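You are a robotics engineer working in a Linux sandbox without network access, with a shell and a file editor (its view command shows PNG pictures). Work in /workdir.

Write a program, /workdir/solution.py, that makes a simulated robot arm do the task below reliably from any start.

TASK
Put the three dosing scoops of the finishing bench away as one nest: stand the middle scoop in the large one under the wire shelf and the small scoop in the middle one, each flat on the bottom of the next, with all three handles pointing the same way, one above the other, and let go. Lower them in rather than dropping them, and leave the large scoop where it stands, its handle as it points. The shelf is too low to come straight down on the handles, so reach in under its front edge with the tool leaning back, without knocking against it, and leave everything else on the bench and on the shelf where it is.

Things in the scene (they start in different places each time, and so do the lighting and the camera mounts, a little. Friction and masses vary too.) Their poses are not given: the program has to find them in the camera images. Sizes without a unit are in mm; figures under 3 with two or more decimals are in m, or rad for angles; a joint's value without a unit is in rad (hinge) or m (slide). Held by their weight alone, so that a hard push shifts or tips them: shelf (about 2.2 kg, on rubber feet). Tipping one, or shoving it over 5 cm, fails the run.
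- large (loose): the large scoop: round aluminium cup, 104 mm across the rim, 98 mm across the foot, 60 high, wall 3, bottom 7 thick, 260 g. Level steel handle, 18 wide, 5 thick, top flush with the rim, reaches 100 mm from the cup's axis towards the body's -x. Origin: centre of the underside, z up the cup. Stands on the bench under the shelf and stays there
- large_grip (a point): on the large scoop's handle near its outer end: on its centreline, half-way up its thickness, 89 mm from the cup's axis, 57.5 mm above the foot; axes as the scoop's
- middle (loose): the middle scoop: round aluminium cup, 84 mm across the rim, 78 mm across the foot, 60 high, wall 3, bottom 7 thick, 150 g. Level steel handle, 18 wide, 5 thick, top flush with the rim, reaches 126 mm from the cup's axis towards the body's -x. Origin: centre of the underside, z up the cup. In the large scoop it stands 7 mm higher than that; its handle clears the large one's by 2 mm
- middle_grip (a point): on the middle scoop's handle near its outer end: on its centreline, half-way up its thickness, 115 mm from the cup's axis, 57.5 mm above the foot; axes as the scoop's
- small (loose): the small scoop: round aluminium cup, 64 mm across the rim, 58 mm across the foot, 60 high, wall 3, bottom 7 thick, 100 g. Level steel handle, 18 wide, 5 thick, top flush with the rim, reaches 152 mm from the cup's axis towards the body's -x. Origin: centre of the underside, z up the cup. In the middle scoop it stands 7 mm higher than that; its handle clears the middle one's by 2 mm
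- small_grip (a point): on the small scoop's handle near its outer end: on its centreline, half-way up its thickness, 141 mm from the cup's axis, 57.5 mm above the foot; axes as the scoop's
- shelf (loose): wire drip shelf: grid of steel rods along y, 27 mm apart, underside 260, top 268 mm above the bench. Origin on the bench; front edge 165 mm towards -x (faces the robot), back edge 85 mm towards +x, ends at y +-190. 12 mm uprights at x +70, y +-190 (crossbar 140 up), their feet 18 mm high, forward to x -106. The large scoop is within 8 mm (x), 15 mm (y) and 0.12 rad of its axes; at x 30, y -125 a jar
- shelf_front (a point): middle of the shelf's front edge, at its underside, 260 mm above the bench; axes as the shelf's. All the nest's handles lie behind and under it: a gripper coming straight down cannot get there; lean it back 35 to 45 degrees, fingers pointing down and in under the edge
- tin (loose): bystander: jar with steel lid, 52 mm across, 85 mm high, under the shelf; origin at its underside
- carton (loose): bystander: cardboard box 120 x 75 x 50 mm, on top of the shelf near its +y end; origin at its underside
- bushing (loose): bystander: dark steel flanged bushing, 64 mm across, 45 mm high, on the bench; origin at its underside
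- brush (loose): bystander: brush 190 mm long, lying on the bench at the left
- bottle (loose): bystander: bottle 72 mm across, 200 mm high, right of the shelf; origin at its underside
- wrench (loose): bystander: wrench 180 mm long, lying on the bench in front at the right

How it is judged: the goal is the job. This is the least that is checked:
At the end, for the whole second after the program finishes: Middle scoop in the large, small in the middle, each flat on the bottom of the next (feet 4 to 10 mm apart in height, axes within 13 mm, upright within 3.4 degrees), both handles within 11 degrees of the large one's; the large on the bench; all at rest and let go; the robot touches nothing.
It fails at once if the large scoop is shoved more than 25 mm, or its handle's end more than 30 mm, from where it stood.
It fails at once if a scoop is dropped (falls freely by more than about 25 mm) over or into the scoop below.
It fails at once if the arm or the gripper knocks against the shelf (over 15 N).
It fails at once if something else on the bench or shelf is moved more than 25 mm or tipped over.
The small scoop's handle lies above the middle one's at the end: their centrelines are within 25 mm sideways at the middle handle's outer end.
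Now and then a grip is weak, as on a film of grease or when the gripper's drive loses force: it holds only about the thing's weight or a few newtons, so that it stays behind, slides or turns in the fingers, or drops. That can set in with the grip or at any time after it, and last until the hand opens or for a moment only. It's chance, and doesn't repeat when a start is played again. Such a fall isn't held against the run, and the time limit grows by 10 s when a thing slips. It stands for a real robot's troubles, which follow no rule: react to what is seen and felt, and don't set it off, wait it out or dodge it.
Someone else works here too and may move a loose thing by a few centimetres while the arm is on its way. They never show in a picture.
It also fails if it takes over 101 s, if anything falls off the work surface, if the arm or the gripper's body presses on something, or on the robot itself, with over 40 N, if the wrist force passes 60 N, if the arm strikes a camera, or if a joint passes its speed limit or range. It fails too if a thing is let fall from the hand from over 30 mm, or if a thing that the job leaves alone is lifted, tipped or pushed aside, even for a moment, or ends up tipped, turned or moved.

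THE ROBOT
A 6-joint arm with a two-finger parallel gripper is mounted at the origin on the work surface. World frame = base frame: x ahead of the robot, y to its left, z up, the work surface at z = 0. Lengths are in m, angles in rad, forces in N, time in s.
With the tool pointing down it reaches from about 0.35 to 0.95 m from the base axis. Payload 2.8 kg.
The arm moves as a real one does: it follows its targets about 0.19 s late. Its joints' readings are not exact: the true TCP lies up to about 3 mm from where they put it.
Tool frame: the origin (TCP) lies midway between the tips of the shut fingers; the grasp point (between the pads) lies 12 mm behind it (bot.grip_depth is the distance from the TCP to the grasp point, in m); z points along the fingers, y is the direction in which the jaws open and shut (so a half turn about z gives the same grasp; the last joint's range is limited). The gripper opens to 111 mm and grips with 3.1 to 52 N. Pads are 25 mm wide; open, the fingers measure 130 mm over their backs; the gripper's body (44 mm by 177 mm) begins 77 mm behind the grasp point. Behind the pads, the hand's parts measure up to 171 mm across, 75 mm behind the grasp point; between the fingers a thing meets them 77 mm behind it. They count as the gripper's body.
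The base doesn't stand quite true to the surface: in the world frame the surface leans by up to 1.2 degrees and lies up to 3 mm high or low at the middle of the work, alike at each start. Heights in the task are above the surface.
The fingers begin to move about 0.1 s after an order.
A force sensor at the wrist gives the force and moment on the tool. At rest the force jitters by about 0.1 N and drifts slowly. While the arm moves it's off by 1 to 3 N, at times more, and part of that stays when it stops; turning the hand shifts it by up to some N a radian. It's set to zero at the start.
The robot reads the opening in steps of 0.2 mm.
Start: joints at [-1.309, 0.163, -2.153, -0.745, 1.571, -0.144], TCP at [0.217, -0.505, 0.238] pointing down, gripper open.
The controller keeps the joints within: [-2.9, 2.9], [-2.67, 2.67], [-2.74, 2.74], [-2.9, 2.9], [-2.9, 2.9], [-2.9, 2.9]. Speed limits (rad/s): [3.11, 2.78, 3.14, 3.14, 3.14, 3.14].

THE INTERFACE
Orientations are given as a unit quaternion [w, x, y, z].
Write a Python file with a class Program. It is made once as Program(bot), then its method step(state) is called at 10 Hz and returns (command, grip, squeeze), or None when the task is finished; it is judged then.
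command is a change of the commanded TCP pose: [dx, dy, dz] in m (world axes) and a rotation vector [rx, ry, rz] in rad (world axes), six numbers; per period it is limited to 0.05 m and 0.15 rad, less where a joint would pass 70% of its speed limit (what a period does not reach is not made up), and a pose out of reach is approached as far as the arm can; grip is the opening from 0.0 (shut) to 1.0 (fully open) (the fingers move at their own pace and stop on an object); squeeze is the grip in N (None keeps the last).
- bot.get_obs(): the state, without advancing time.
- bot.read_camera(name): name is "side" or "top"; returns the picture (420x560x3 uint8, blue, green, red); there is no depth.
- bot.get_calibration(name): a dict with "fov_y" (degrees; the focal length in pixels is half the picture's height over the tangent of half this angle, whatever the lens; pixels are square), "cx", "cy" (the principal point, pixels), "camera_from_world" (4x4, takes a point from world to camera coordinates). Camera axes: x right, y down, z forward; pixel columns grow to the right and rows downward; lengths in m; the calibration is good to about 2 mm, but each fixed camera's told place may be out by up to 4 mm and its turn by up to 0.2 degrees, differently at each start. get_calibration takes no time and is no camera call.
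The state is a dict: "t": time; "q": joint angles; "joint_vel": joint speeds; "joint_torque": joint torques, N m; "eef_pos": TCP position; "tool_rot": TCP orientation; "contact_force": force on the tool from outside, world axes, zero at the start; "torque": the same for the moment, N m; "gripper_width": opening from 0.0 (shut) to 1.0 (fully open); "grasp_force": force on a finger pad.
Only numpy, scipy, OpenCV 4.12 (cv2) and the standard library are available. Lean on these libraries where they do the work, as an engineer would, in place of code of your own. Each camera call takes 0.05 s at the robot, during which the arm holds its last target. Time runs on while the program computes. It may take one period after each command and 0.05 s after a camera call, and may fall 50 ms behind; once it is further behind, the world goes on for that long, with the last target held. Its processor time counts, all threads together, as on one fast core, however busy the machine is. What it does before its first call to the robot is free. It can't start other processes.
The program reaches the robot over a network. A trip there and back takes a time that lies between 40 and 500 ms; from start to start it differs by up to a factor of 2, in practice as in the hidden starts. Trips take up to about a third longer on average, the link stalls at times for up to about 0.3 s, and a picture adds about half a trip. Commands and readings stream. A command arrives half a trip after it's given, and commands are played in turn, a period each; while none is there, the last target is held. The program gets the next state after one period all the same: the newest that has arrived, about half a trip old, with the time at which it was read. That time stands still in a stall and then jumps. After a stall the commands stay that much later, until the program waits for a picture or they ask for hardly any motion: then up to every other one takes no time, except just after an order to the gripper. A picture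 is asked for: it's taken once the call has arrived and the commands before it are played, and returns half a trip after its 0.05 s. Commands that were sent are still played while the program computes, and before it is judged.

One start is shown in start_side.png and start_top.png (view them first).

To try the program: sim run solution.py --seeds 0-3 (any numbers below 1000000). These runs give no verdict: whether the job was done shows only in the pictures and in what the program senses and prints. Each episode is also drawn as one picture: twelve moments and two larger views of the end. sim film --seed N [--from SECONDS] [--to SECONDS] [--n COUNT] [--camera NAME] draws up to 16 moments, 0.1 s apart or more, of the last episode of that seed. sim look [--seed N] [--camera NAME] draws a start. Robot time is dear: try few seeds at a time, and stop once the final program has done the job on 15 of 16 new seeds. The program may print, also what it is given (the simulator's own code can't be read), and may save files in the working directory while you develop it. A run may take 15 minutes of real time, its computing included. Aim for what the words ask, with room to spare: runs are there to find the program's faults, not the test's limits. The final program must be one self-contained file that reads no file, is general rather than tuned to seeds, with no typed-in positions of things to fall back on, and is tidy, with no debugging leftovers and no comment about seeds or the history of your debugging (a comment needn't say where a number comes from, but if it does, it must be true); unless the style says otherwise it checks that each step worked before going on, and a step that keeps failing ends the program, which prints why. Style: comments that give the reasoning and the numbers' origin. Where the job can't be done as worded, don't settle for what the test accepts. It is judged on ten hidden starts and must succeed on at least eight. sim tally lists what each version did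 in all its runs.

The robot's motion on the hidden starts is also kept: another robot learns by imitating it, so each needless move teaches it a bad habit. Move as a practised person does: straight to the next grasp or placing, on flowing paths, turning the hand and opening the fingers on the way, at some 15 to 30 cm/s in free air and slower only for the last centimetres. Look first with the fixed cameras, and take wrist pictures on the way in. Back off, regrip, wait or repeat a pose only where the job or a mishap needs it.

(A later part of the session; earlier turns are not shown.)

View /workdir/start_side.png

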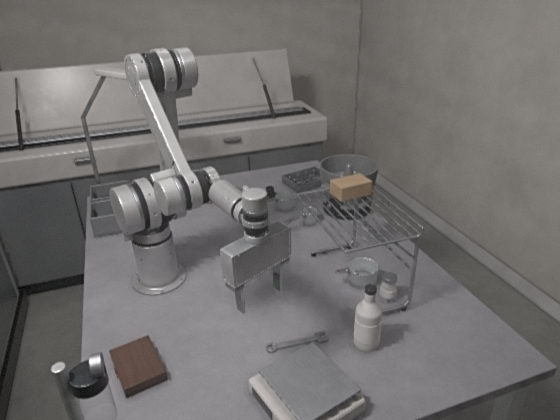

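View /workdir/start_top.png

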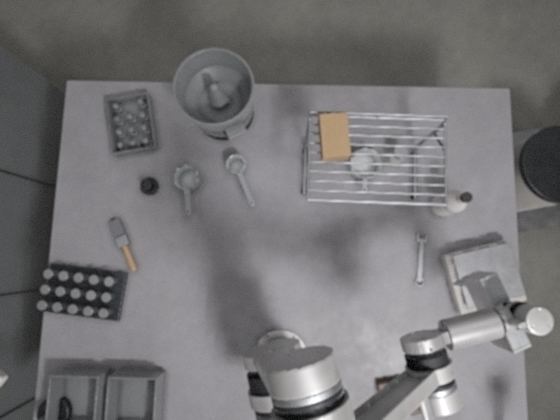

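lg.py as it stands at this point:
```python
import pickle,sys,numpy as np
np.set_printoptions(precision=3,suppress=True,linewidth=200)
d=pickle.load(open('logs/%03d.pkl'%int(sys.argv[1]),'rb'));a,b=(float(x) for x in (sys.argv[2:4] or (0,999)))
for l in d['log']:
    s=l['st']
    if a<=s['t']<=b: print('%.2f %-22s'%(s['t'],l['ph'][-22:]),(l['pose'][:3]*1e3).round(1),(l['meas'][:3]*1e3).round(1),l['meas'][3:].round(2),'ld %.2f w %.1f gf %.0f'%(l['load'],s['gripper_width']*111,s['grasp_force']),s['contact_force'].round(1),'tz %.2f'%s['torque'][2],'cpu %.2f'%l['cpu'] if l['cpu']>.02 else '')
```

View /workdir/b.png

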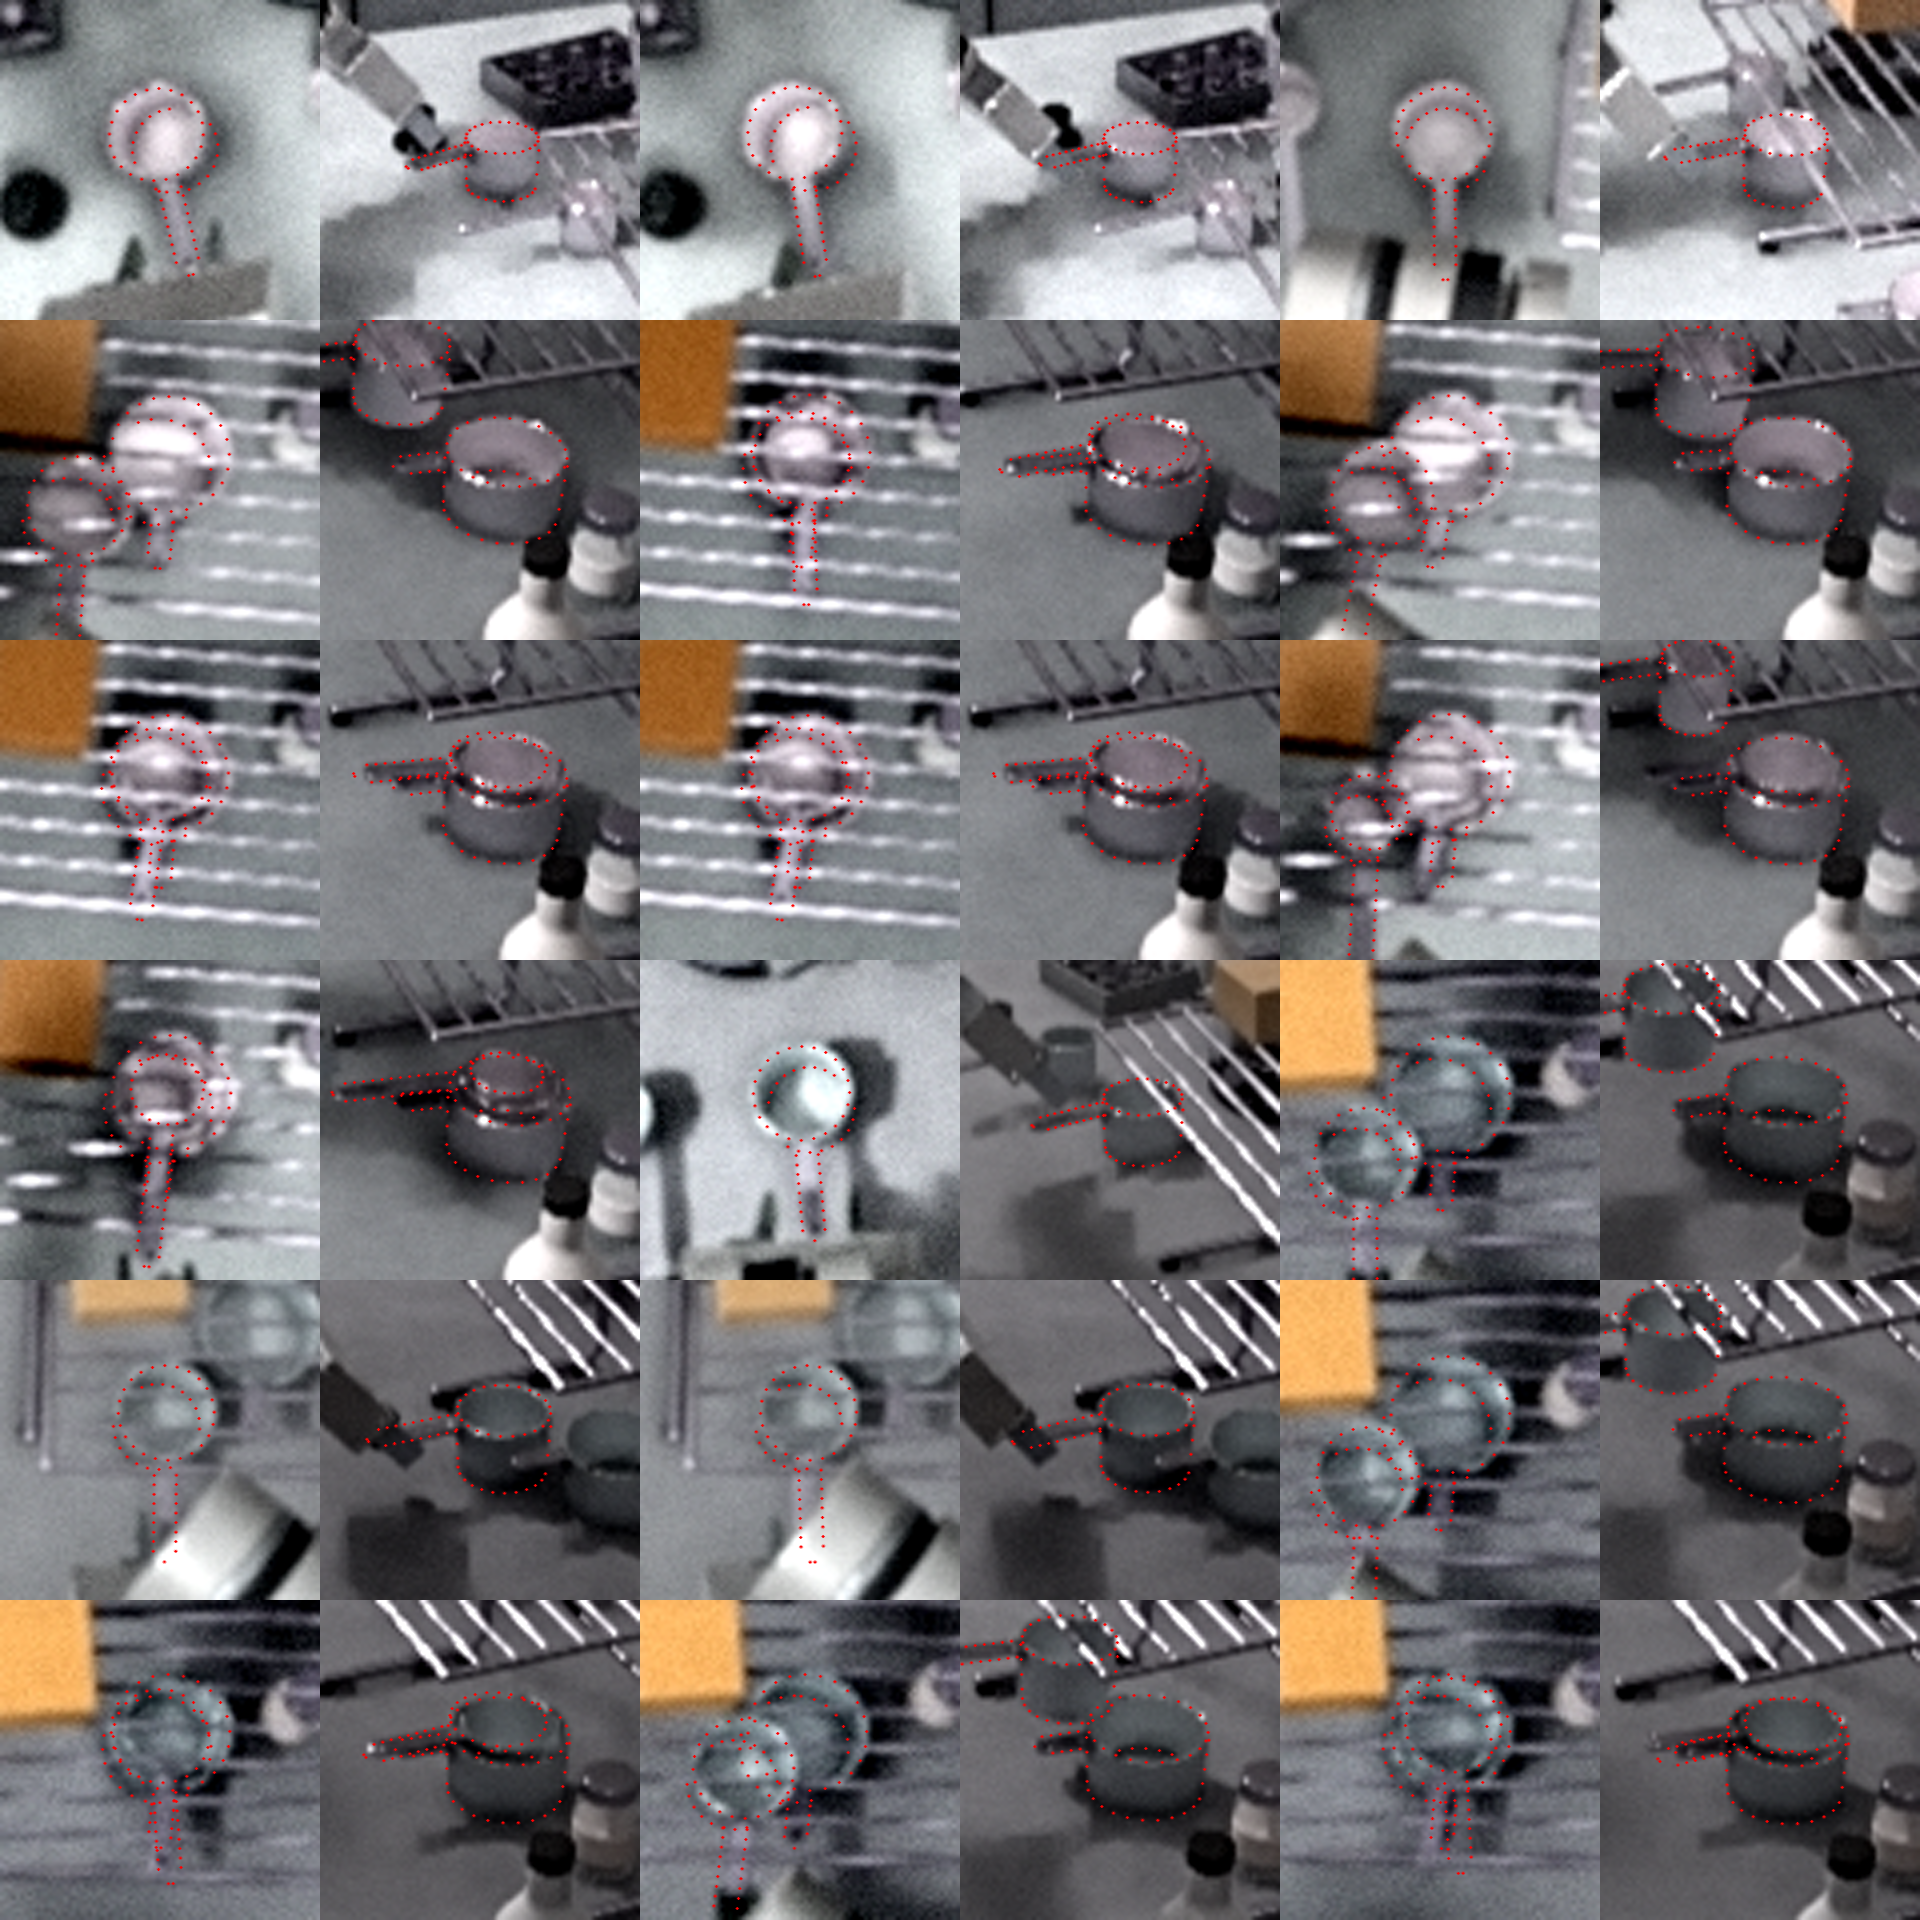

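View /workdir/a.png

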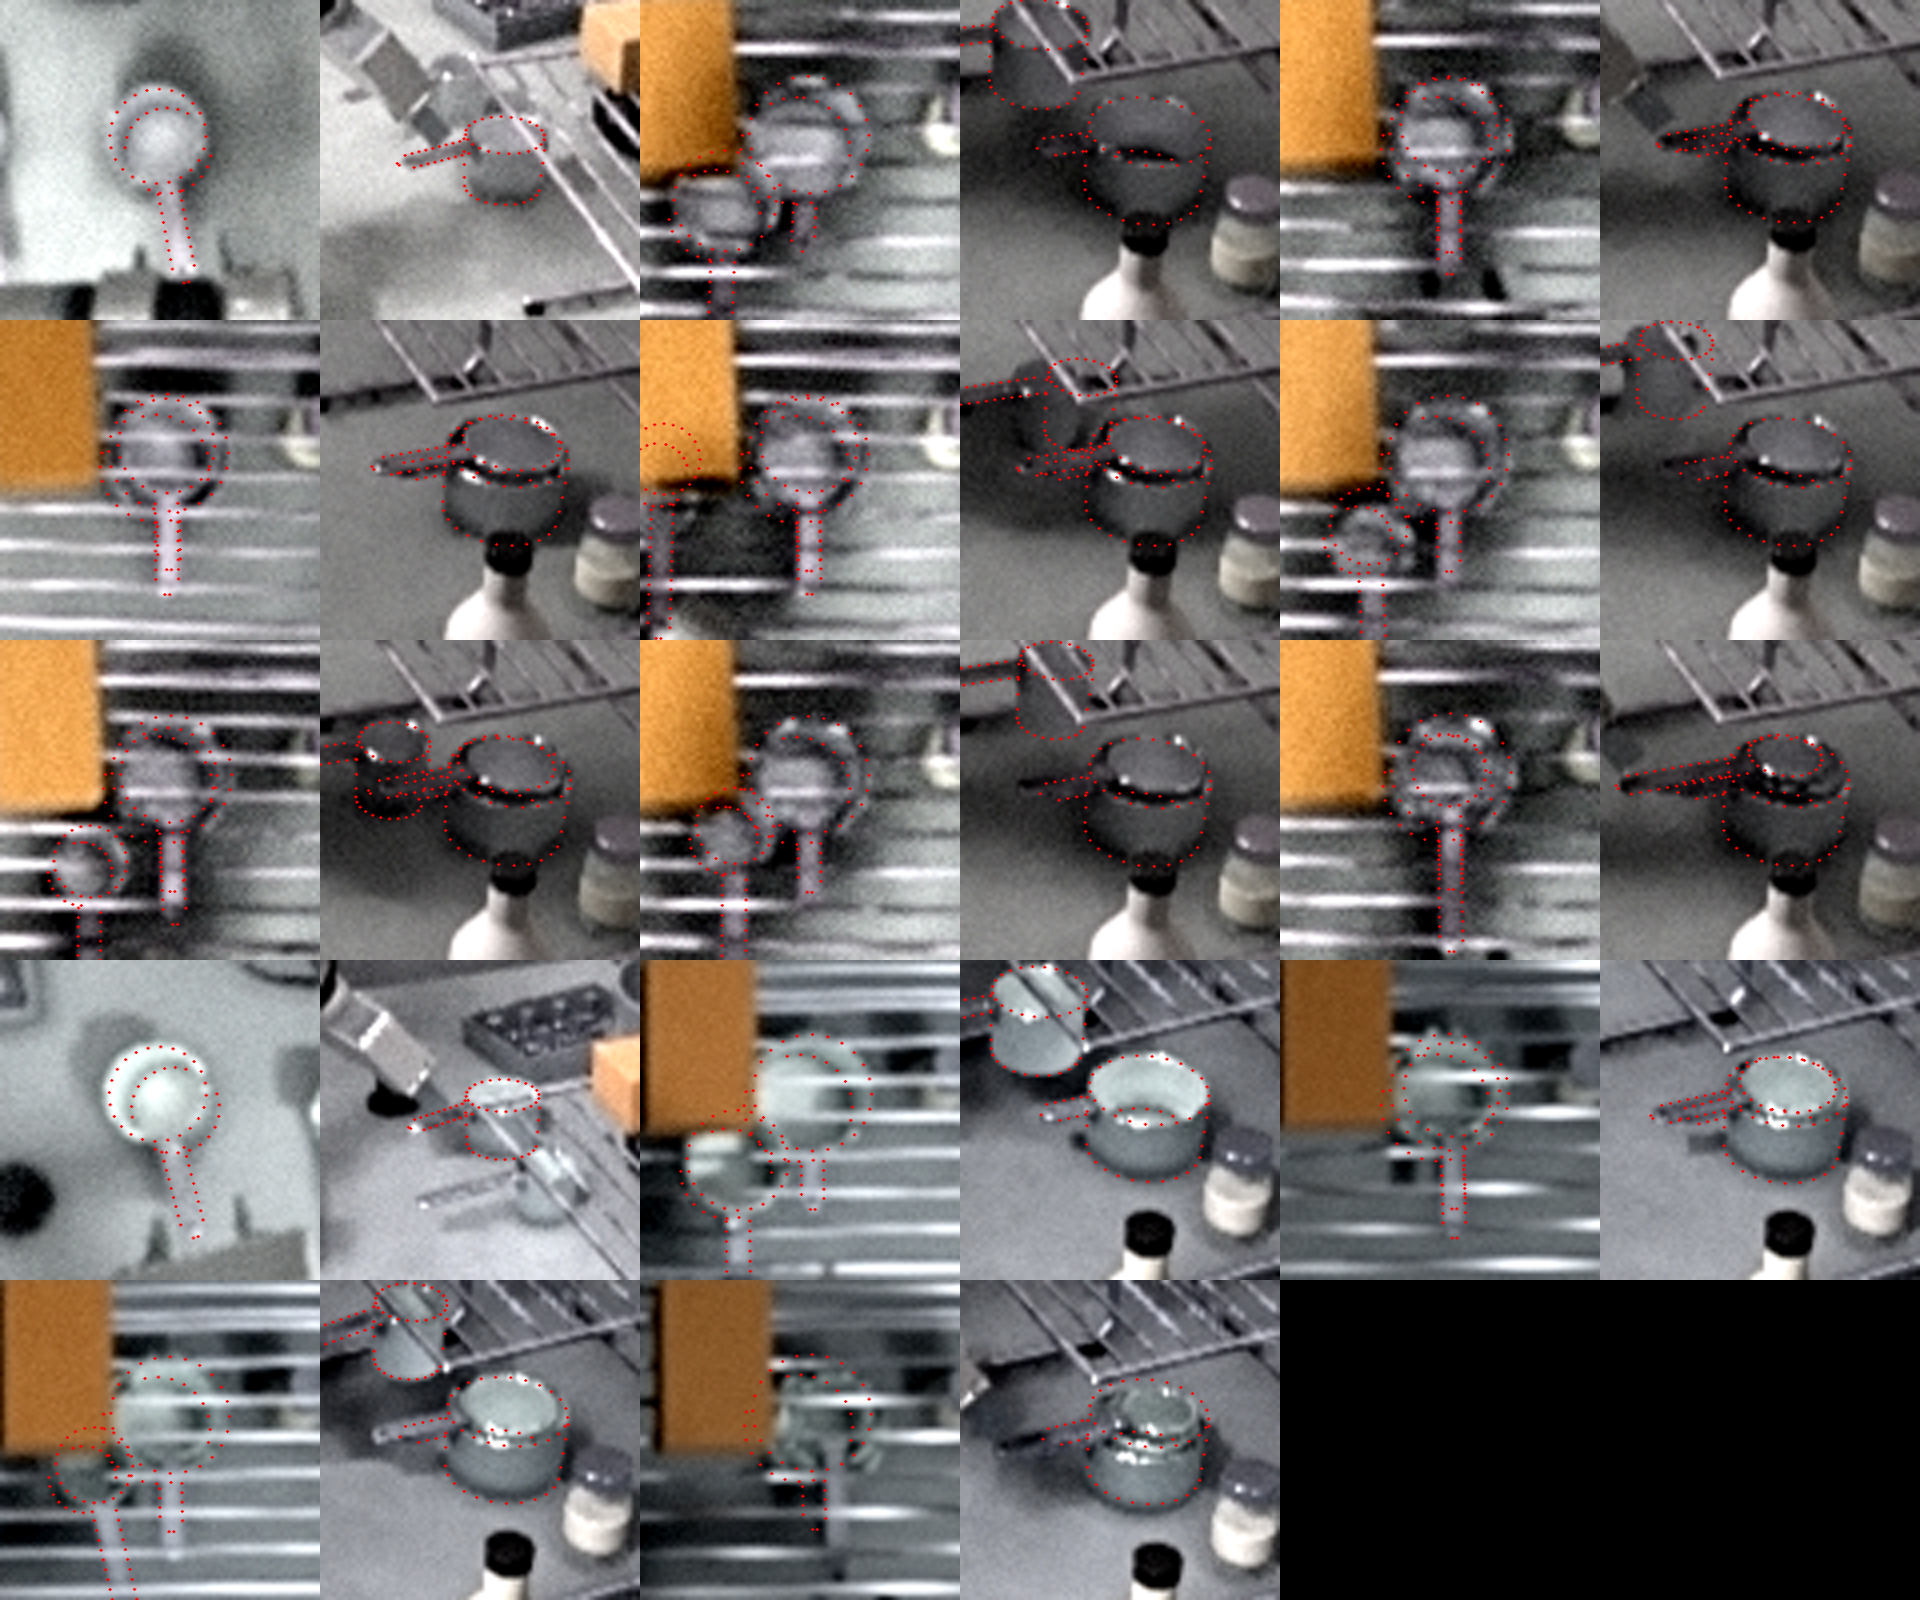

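```bash
cd /workdir; python3 lg.py 242 19.5 23.2 | cut -c1-150;  python3 lg.py 639 21 22.2 | cut -c1-150; python3 lg.py 242 25 30.5 | cut -c1-150; sim film --seed 5 --from 21.2 --to 22.9 --n 12 --camera side
```

```text
19.51 lower_in/glide         [ 501.5 -210.9  127.6] [ 471.6 -169.3  128.9] [-0.1   0.64] ld 0.36 w 17.2 gf 50 [-0.7  0.1 -3. ] tz -0.01 
19.61 lower_in/glide         [ 509.5 -221.2  127.1] [ 479.1 -179.   128.7] [-0.1   0.64] ld 0.34 w 17.2 gf 50 [ 0.1  1.2 -2.2] tz 0.01 
19.71 lower_in/glide         [ 515.9 -229.4  126.5] [ 487.3 -189.5  128.6] [-0.1   0.65] ld 0.34 w 17.2 gf 50 [-0.5  1.5 -2.5] tz -0.01 
19.81 lower_in/glide         [ 520.2 -234.9  125.9] [ 495.8 -200.2  128.3] [-0.1   0.66] ld 0.35 w 17.2 gf 50 [ 0.7  0.6 -2.4] tz -0.01 
19.91 lower_in/glide         [ 522.4 -237.7  124.6] [ 504.  -210.7  127.9] [-0.1   0.66] ld 0.35 w 17.2 gf 50 [ 1.3 -0.1 -2.3] tz -0.01 
20.00 lower_in/glide         [ 523.1 -238.4  121.7] [ 510.6 -219.3  127.6] [-0.1   0.67] ld 0.37 w 17.2 gf 50 [ 0.  -1.  -1.1] tz -0.01 
20.11 lower_in/glide         [ 523.3 -238.4  116.7] [ 516.8 -227.7  127.2] [-0.1   0.68] ld 0.31 w 17.2 gf 50 [-0.9 -1.1 -0.7] tz -0.01 
20.21 lower_in/glide         [ 523.7 -238.5  109.7] [ 520.4 -233.5  126.4] [-0.11  0.68] ld 0.39 w 17.2 gf 50 [ 0.  -0.6 -2.1] tz -0.01 
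20.31 lower_in/glide         [ 524.1 -238.5  101.3] [ 522.7 -237.1  126.6] [-0.11  0.68] ld 0.37 w 17.2 gf 50 [-0.4  0.1 -1.8] tz 0.00 
20.40 lower_in/glide         [ 524.6 -238.6   92.5] [ 524.  -238.7  125.1] [-0.11  0.68] ld 0.33 w 17.2 gf 50 [ 0.5 -0.1 -1.2] tz -0.02 
20.51 lower_in/glide         [ 525.1 -238.6   84.1] [ 524.4 -238.9  117.6] [-0.11  0.68] ld 0.33 w 17.2 gf 50 [ 0.9  0.3 -1.7] tz -0.00 
20.61 lower_in/glide         [ 525.4 -238.7   77. ] [ 523.7 -239.9  107.6] [-0.11  0.67] ld 0.36 w 17.2 gf 50 [ 0.6  1.2 -2. ] tz 0.00 
20.71 lower_in/glide         [ 525.7 -238.7   71.9] [ 523.3 -240.9   97.8] [-0.11  0.65] ld 0.35 w 17.2 gf 50 [-0.6 -2.  -3.5] tz -0.01 
20.81 lower_in/glide         [ 525.8 -238.7   68.8] [ 523.2 -241.7   88.7] [-0.11  0.65] ld 0.39 w 17.2 gf 50 [-1.7 -0.7 -2.4] tz -0.02 
20.91 lower_in/glide         [ 525.9 -238.7   67.4] [ 523.9 -240.9   80.9] [-0.11  0.64] ld 0.35 w 17.2 gf 50 [-0.2 -1.1 -1. ] tz 0.00 
21.01 lower_in/glide         [ 525.9 -238.7   66.7] [ 524.7 -240.    74.7] [-0.11  0.63] ld 0.39 w 17.2 gf 50 [ 0.3 -0.5 -1.6] tz 0.00 
21.11 lower_in/glide         [ 525.9 -238.7   66. ] [ 525.3 -239.4   71.2] [-0.11  0.63] ld 0.36 w 17.2 gf 50 [ 0.3  0.  -1. ] tz 0.01 
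21.20 lower_in/glide         [ 525.9 -238.7   65.3] [ 525.7 -239.2   69.2] [-0.11  0.63] ld 0.22 w 17.2 gf 50 [ 0.4 -0.8 -0.4] tz -0.01 
21.31 lower_in/glide         [ 525.9 -238.7   64.6] [ 525.9 -239.2   68.2] [-0.11  0.63] ld 0.13 w 17.2 gf 50 [ 0.3 -0.2 -0.3] tz -0.00 
21.41 lower_in               [ 525.9 -238.7   67.6] [ 526.1 -239.2   67.6] [-0.11  0.63] ld 0.08 w 17.2 gf 50 [ 0.2 -0.1  0.1] tz 0.01 
21.51 ower_in/open_hand/wait [ 525.9 -238.7   67.6] [ 526.1 -239.2   67. ] [-0.11  0.63] ld -0.13 w 17.2 gf 50 [-0.7 -0.3  1.2] tz 0.01 
21.61 ower_in/open_hand/wait [ 525.9 -238.7   67.6] [ 526.1 -239.2   66.4] [-0.11  0.63] ld -0.25 w 17.2 gf 50 [-1.1 -0.4  2.4] tz -0.00 
21.71 ower_in/open_hand/wait [ 525.9 -238.7   67.6] [ 526.1 -239.2   66.4] [-0.11  0.63] ld -0.25 w 17.5 gf 27 [-0.6  0.   2.2] tz 0.03 
21.81 pick/pick/glide        [ 525.9 -238.7   69.4] [ 526.1 -239.2   66.4] [-0.11  0.63] ld -0.03 w 25.9 gf 0 [-0.  -0.2  0.2] tz -0.01 
21.91 pick/pick/glide        [ 525.9 -238.7   74.6] [ 526.1 -239.2   66.4] [-0.11  0.63] ld 0.01 w 37.6 gf 0 [-0.  -0.3 -0.1] tz -0.00 
22.01 pick/pick/glide        [ 525.7 -237.2   82.6] [ 526.4 -239.6   67.5] [-0.11  0.63] ld -0.00 w 44.2 gf 0 [-0.1 -0.6 -0. ] tz -0.00 
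22.10 pick/pick/glide        [ 525.  -230.7   91.5] [ 526.8 -240.    69.4] [-0.11  0.63] ld -0.02 w 52.4 gf 0 [ 0.6 -0.3 -0.2] tz -0.02 
22.21 pick/pick/glide        [ 523.7 -217.2   98.8] [ 526.3 -239.5   72.3] [-0.11  0.63] ld 0.00 w 59.2 gf 0 [ 1.1 -0.  -0.3] tz 0.00 
22.30 pick/pick/glide        [ 521.5 -196.8  102.5] [ 526.  -238.4   77.8] [-0.11  0.63] ld -0.01 w 59.9 gf 0 [ 0.2  0.4 -0.6] tz -0.02 
22.41 pick/pick/glide        [ 518.9 -171.   103.4] [ 525.7 -234.3   87.3] [-0.1   0.63] ld -0.03 w 59.9 gf 0 [ 0.6 -0.4  1.1] tz -0.03 
22.50 pick/pick/glide        [ 516.  -143.2  103.4] [ 524.8 -225.8   93.4] [-0.1   0.63] ld 0.02 w 59.9 gf 0 [-1.  -2.3 -0.4] tz -0.02 
22.61 pick/pick/glide        [ 513.1 -115.5  103.4] [ 523.3 -209.   100.4] [-0.1   0.63] ld 0.04 w 59.9 gf 0 [-0.7 -1.1 -0.5] tz 0.00 
22.71 pick/pick/glide        [510.3 -87.7 103.4] [ 522.2 -188.   106.4] [-0.09  0.64] ld -0.03 w 59.9 gf 0 [-0.3  0.4  0.7] tz -0.02 
22.81 pick/pick/glide        [507.4 -60.  103.4] [ 520.2 -162.9  108.5] [-0.08  0.64] ld -0.04 w 59.9 gf 0 [ 0.4 -0.3 -0.1] tz -0.03 
22.91 pick/pick/glide        [504.5 -32.2 103.4] [ 517.4 -135.7  107.8] [-0.07  0.64] ld 0.00 w 59.9 gf 0 [-1.8  0.5  0.1] tz -0.00 
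23.01 pick/pick/glide        [501.7  -4.5 103.4] [ 514.4 -107.9  107. ] [-0.06  0.64] ld 0.02 w 59.9 gf 0 [ 1.8  0.2 -1.7] tz 0.00 
23.10 pick/pick/glide        [498.8  23.3 103.4] [511.8 -82.5 106.7] [-0.05  0.64] ld -0.00 w 59.9 gf 0 [ 0.8 -1.9 -1.4] tz 0.00 
21.00 pick/pick/glide        [ 529.6 -253.6   68.5] [ 529.7 -254.    65.5] [-0.12  0.65] ld 0.02 w 27.6 gf 0 [ 0.2 -0.1  0.2] tz -0.01 
21.10 pick/pick/glide        [ 529.6 -253.6   73.7] [ 529.7 -254.    65.5] [-0.12  0.65] ld 0.01 w 39.6 gf 0 [0.3 0.1 0.4] tz 0.02 
21.20 pick/pick/glide        [ 529.5 -252.2   81.8] [ 530.  -254.2   66.4] [-0.12  0.65] ld 0.03 w 45.3 gf 0 [ 0.2  0.2 -0.1] tz -0.01 
21.30 pick/pick/glide        [ 529.2 -246.1   90.9] [ 530.5 -254.7   69.2] [-0.12  0.65] ld -0.01 w 55.3 gf 0 [0.4 0.2 0.5] tz 0.01 
21.40 pick/pick/glide        [ 528.5 -233.1   98.4] [ 530.  -254.4   72.5] [-0.12  0.65] ld 0.03 w 59.5 gf 0 [ 0.2 -0.1 -0.7] tz 0.01 
21.50 pick/pick/glide        [ 527.5 -213.1  102.3] [ 529.7 -253.    79.2] [-0.12  0.65] ld 0.04 w 59.9 gf 0 [-1.2  0.5 -0.2] tz 0.01 
21.60 pick/pick/glide        [ 526.2 -187.5  103.3] [ 529.7 -248.5   88.3] [-0.12  0.65] ld -0.02 w 59.9 gf 0 [-0.6 -1.4  0.9] tz -0.01 
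21.70 pick/pick/glide        [ 524.7 -159.8  103.3] [ 529.1 -238.3   94.7] [-0.11  0.65] ld 0.01 w 59.9 gf 0 [-0.1 -1.5 -0.6] tz -0.02 
21.80 pick/pick/glide        [ 523.3 -132.1  103.3] [ 528.5 -221.8  100.6] [-0.1   0.65] ld -0.01 w 59.9 gf 0 [-1.4 -0.1  0.7] tz -0.03 
21.90 pick/pick/glide        [ 521.9 -104.5  103.3] [ 528.3 -200.1  105.9] [-0.09  0.65] ld -0.01 w 59.9 gf 0 [-0.8  0.4  0.3] tz -0.01 
22.00 pick/pick/glide        [520.5 -76.8 103.3] [ 527.7 -174.8  108.3] [-0.08  0.65] ld 0.01 w 59.9 gf 0 [0.7 0.6 1.2] tz -0.01 
22.10 pick/pick/glide        [519.  -49.1 103.3] [ 526.3 -147.6  107.8] [-0.06  0.65] ld 0.01 w 59.9 gf 0 [-0.6  0.2  0.7] tz 0.02 
22.20 pick/pick/glide        [517.6 -21.4 103.3] [ 524.8 -119.9  107. ] [-0.04  0.65] ld 0.01 w 59.9 gf 0 [ 2.2  0.7 -1.2] tz 0.01 
25.00 pick/pick/glide        [470.2 301.4 105.3] [468.8 310.5 103.4] [0.08 0.65] ld -0.00 w 59.9 gf 0 [-0.1 -0.5 -0.5] tz -0.00 
25.10 pick/pick/glide        [471.9 286.3 106.5] [468.8 310.7 103.4] [0.08 0.65] ld -0.01 w 59.9 gf 0 [-0.2 -0.7 -0.3] tz -0.02 
25.20 pick/pick/glide        [474.4 264.2 107.9] [469.  310.8 103.8] [0.08 0.65] ld -0.00 w 59.9 gf 0 [ 0.3 -0.7 -0.3] tz -0.02 
25.30 pick/pick/glide        [477.4 237.6 108.6] [469.8 308.9 104.9] [0.09 0.65] ld 0.03 w 59.9 gf 0 [ 0.4  0.6 -0.8] tz 0.07 
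25.40 pick/pick/glide        [480.5 209.7 108.8] [471.6 298.2 109.5] [0.09 0.65] ld 0.01 w 59.9 gf 0 [-1.   0.9  0.7] tz 0.03 
25.50 pick/pick/glide        [483.5 181.9 109. ] [474.7 280.2 112.7] [0.08 0.66] ld 0.00 w 59.9 gf 0 [ 0.1 -0.6  0. ] tz 0.03 
25.60 pick/pick/glide        [486.4 154.1 109.1] [477.8 257.2 113.6] [0.08 0.65] ld 0.02 w 59.9 gf 0 [ 0.2  0.4 -1.1] tz 0.04 
25.70 pick/pick/glide        [489.2 126.2 109.2] [481.  231.  113.4] [0.08 0.65] ld 0.01 w 59.9 gf 0 [1.6 0.8 0.3] tz 0.02 
25.80 pick/pick/glide        [492.   98.4 109.3] [484.1 203.5 113. ] [0.08 0.65] ld -0.02 w 59.9 gf 0 [ 0.9 -1.6 -0.5] tz 0.01 
25.90 pick/pick/glide        [494.6  70.5 109.3] [487.1 175.6 112.7] [0.07 0.65] ld 0.01 w 59.9 gf 0 [-1.7 -0.2 -1.3] tz 0.02 
26.00 pick/pick/glide        [497.2  42.6 109.3] [490.1 147.6 112.6] [0.07 0.65] ld 0.01 w 59.9 gf 0 [-0.3 -0.1  0.1] tz 0.02 
26.10 pick/pick/glide        [499.7  14.8 109.3] [492.9 119.6 112.4] [0.07 0.65] ld -0.02 w 59.9 gf 0 [-1.4 -0.3  0.7] tz -0.01 
26.20 pick/pick/glide        [502.1 -13.1 109.3] [495.7  91.7 112.3] [0.06 0.65] ld 0.02 w 59.9 gf 0 [-1.1  0.6  0.8] tz -0.01 
26.29 pick/pick/glide        [504.5 -41.  109.2] [498.2  66.  112.2] [0.06 0.65] ld -0.01 w 59.9 gf 0 [-0.6 -0.1  0.2] tz 0.01 
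26.39 pick/pick/glide        [506.8 -68.9 109.1] [500.8  38.  112.1] [0.06 0.66] ld -0.00 w 59.9 gf 0 [-0.9 -1.2 -1.5] tz -0.00 
26.50 pick/pick/glide        [509.  -96.7 109. ] [503.3   7.7 113.2] [0.06 0.66] ld -0.02 w 59.9 gf 0 [ 0.6  1.3 -0.9] tz 0.01 
26.59 pick/pick/glide        [ 511.1 -124.6  108.9] [503.9 -17.5 111. ] [0.05 0.66] ld 0.01 w 59.9 gf 0 [ 0.   1.1 -2.2] tz -0.00 
26.69 pick/pick/glide        [ 513.1 -152.5  108.7] [504.1 -44.6 109.1] [0.05 0.66] ld 0.00 w 59.9 gf 0 [-1.3 -0.  -1.3] tz 0.00 
26.80 pick/pick/glide        [ 515.1 -180.4  108.5] [506.6 -74.6 109.2] [0.05 0.66] ld 0.00 w 59.9 gf 0 [-2.3 -2.  -1.2] tz -0.01 
26.90 pick/pick/glide        [ 516.8 -205.7  108.3] [ 508.9 -102.4  109.2] [0.04 0.67] ld -0.01 w 59.9 gf 0 [ 1.   0.4 -0.1] tz -0.01 
27.00 pick/pick/glide        [ 518.1 -224.9  108.2] [ 511.2 -130.2  109.1] [0.04 0.67] ld 0.00 w 59.9 gf 0 [ 0.2  0.4 -0.5] tz 0.01 
27.09 pick/pick/glide        [ 518.9 -237.2  108.1] [ 513.1 -155.6  108.9] [0.04 0.68] ld 0.00 w 59.9 gf 0 [ 0.8 -0.6 -0. ] tz -0.00 
27.19 pick/pick/glide        [ 519.2 -242.5  108. ] [ 515.  -182.3  109. ] [0.03 0.68] ld -0.00 w 59.9 gf 0 [-0.4  0.7  1.3] tz -0.02 
27.30 pick/pick/glide        [ 519.3 -243.4  108. ] [ 516.5 -207.1  109.3] [0.03 0.69] ld -0.02 w 59.9 gf 0 [-0.4  0.4 -0.7] tz -0.02 
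27.39 pick/pick/glide        [ 519.3 -243.4  106.9] [ 517.3 -223.   109.5] [0.03 0.69] ld 0.01 w 59.9 gf 0 [-0.4  0.  -1.6] tz -0.03 
27.88 pick/pick/glide        [ 519.3 -243.4  103.5] [ 519.3 -242.9  108.2] [0.03 0.7 ] ld 0.03 w 59.9 gf 0 [-0.4 -0.3 -0.6] tz 0.01 
27.98 pick/pick/glide        [ 519.3 -243.4   97.9] [ 519.3 -243.3  108.4] [0.03 0.7 ] ld 0.00 w 59.9 gf 0 [-0.  -0.2 -0. ] tz 0.01 
28.07 pick/pick/glide        [ 519.3 -243.4   90. ] [ 519.6 -243.6  108.6] [0.03 0.7 ] ld -0.00 w 59.9 gf 0 [-0.8 -0.3  0.2] tz 0.03 
28.18 pick/pick/glide        [ 519.3 -243.4   81.4] [ 520.3 -244.5  108.5] [0.03 0.7 ] ld -0.01 w 59.9 gf 0 [-0.4  0.1  0.3] tz 0.01 
28.28 pick/pick/glide        [ 519.3 -243.4   74.3] [ 520.5 -244.7  104.5] [0.03 0.7 ] ld -0.02 w 59.9 gf 0 [-0.3  0.2 -0.5] tz -0.01 
28.38 pick/pick/glide        [ 519.3 -243.4   69.4] [ 520.1 -244.4   96.8] [0.03 0.7 ] ld 0.01 w 59.9 gf 0 [ 0.6 -1.3 -0.1] tz 0.01 
28.48 pick/pick/glide        [ 519.3 -243.4   66.8] [ 519.5 -243.9   87.2] [0.03 0.7 ] ld 0.01 w 59.9 gf 0 [-0.7  0.3 -0.7] tz 0.00 
28.57 pick/pick/glide        [ 519.3 -243.4   66. ] [ 519.1 -243.6   79.2] [0.03 0.7 ] ld 0.03 w 59.9 gf 0 [-1.   0.5 -0.4] tz 0.00 
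28.68 pick/pick/wait         [ 519.3 -243.4   66. ] [ 519.  -243.5   72.4] [0.03 0.7 ] ld 0.02 w 59.9 gf 0 [-1.5 -0.9 -0.6] tz 0.01 
28.78 pick/pick/wait         [ 519.3 -243.4   66. ] [ 519.  -243.5   68.8] [0.03 0.7 ] ld 0.02 w 59.9 gf 0 [-1.4 -0.5 -0.2] tz -0.01 
28.88 pick/pick/wait         [ 519.3 -243.4   66. ] [ 519.2 -243.7   67.3] [0.03 0.7 ] ld 0.02 w 59.9 gf 0 [-0.1 -0.7 -0.6] tz -0.00 
28.98 pick/pick/wait         [ 519.3 -243.4   66. ] [ 519.4 -243.9   67.2] [0.03 0.7 ] ld 0.00 w 51.5 gf 0 [-0.3 -0.6 -0.5] tz -0.00 
29.08 pick/pick/wait         [ 519.3 -243.4   66. ] [ 519.5 -244.    67.3] [0.03 0.7 ] ld 0.01 w 39.6 gf 0 [-0.3 -0.4 -0.6] tz 0.02 
29.18 pick/pick/wait         [ 519.3 -243.4   66. ] [ 519.5 -244.    67.2] [0.03 0.7 ] ld 0.01 w 27.4 gf 0 [-0.7 -0.7 -0.4] tz -0.01 
29.28 carry/glide            [ 519.3 -243.4   67.2] [ 519.5 -243.9   67. ] [0.03 0.7 ] ld -0.03 w 17.0 gf 49 [-0.4  0.2 -0.2] tz 0.13 
29.38 carry/glide            [ 519.3 -243.4   70.5] [ 519.5 -243.8   66.9] [0.03 0.7 ] ld -0.06 w 17.0 gf 49 [-0.9 -0.6  0.7] tz 0.05 
29.48 carry/glide            [ 519.3 -243.4   76.6] [ 519.4 -243.8   66.8] [0.03 0.7 ] ld -0.10 w 17.0 gf 49 [-0.9 -0.2  0.8] tz 0.03 
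29.57 carry/glide            [ 519.3 -243.4   86.1] [ 519.5 -243.8   66.8] [0.03 0.7 ] ld -0.10 w 17.0 gf 49 [-0.6 -0.2  0.5] tz 0.05 
29.68 carry/glide            [ 519.3 -243.4   98. ] [ 519.6 -243.9   67.5] [0.03 0.7 ] ld 0.09 w 17.0 gf 49 [-0.2  0.1 -1.5] tz 0.07 
29.78 carry/glide            [ 518.2 -242.   110. ] [ 519.9 -244.2   72. ] [0.03 0.7 ] ld 0.20 w 17.0 gf 49 [-0.8 -0.  -2.1] tz -0.02 
29.88 carry/glide            [ 514.3 -237.2  119.8] [ 519.6 -244.    79.8] [0.03 0.7 ] ld 0.41 w 17.0 gf 49 [-1.1 -0.3 -2.1] tz -0.01 
29.98 carry/glide            [ 507.1 -228.1  126.4] [ 519.7 -244.1   90.2] [0.03 0.7 ] ld 0.42 w 17.0 gf 49 [ 0.9 -0.  -2.4] tz -0.01 
30.07 carry/glide            [ 496.3 -214.7  129.4] [ 519.5 -243.9  103. ] [0.03 0.7 ] ld 0.29 w 17.0 gf 49 [-0.5  0.1 -1.1] tz -0.01 
30.18 carry/glide            [ 483.6 -198.7  130.1] [ 516.9 -241.5  115.8] [0.03 0.71] ld 0.30 w 17.0 gf 49 [ 0.8  0.  -0.7] tz -0.04 
30.28 carry/glide            [ 472.2 -184.5  130.1] [ 510.4 -236.3  121.9] [0.02 0.7 ] ld 0.20 w 17.0 gf 49 [ 1.3 -1.2 -1. ] tz -0.17 
30.38 carry/glide            [ 464.2 -174.5  130.1] [ 502.6 -228.5  128.2] [0.01 0.7 ] ld 0.37 w 17.0 gf 49 [-1.3 -0.9 -1.2] tz -0.07 
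30.48 carry/glide            [ 459.7 -168.8  130.1] [ 491.9 -214.8  134.6] [0.01 0.71] ld 0.28 w 17.0 gf 49 [-0.2 -1.1 -0.9] tz -0.01 
picture: /workdir/pics/part_1_5.png
```

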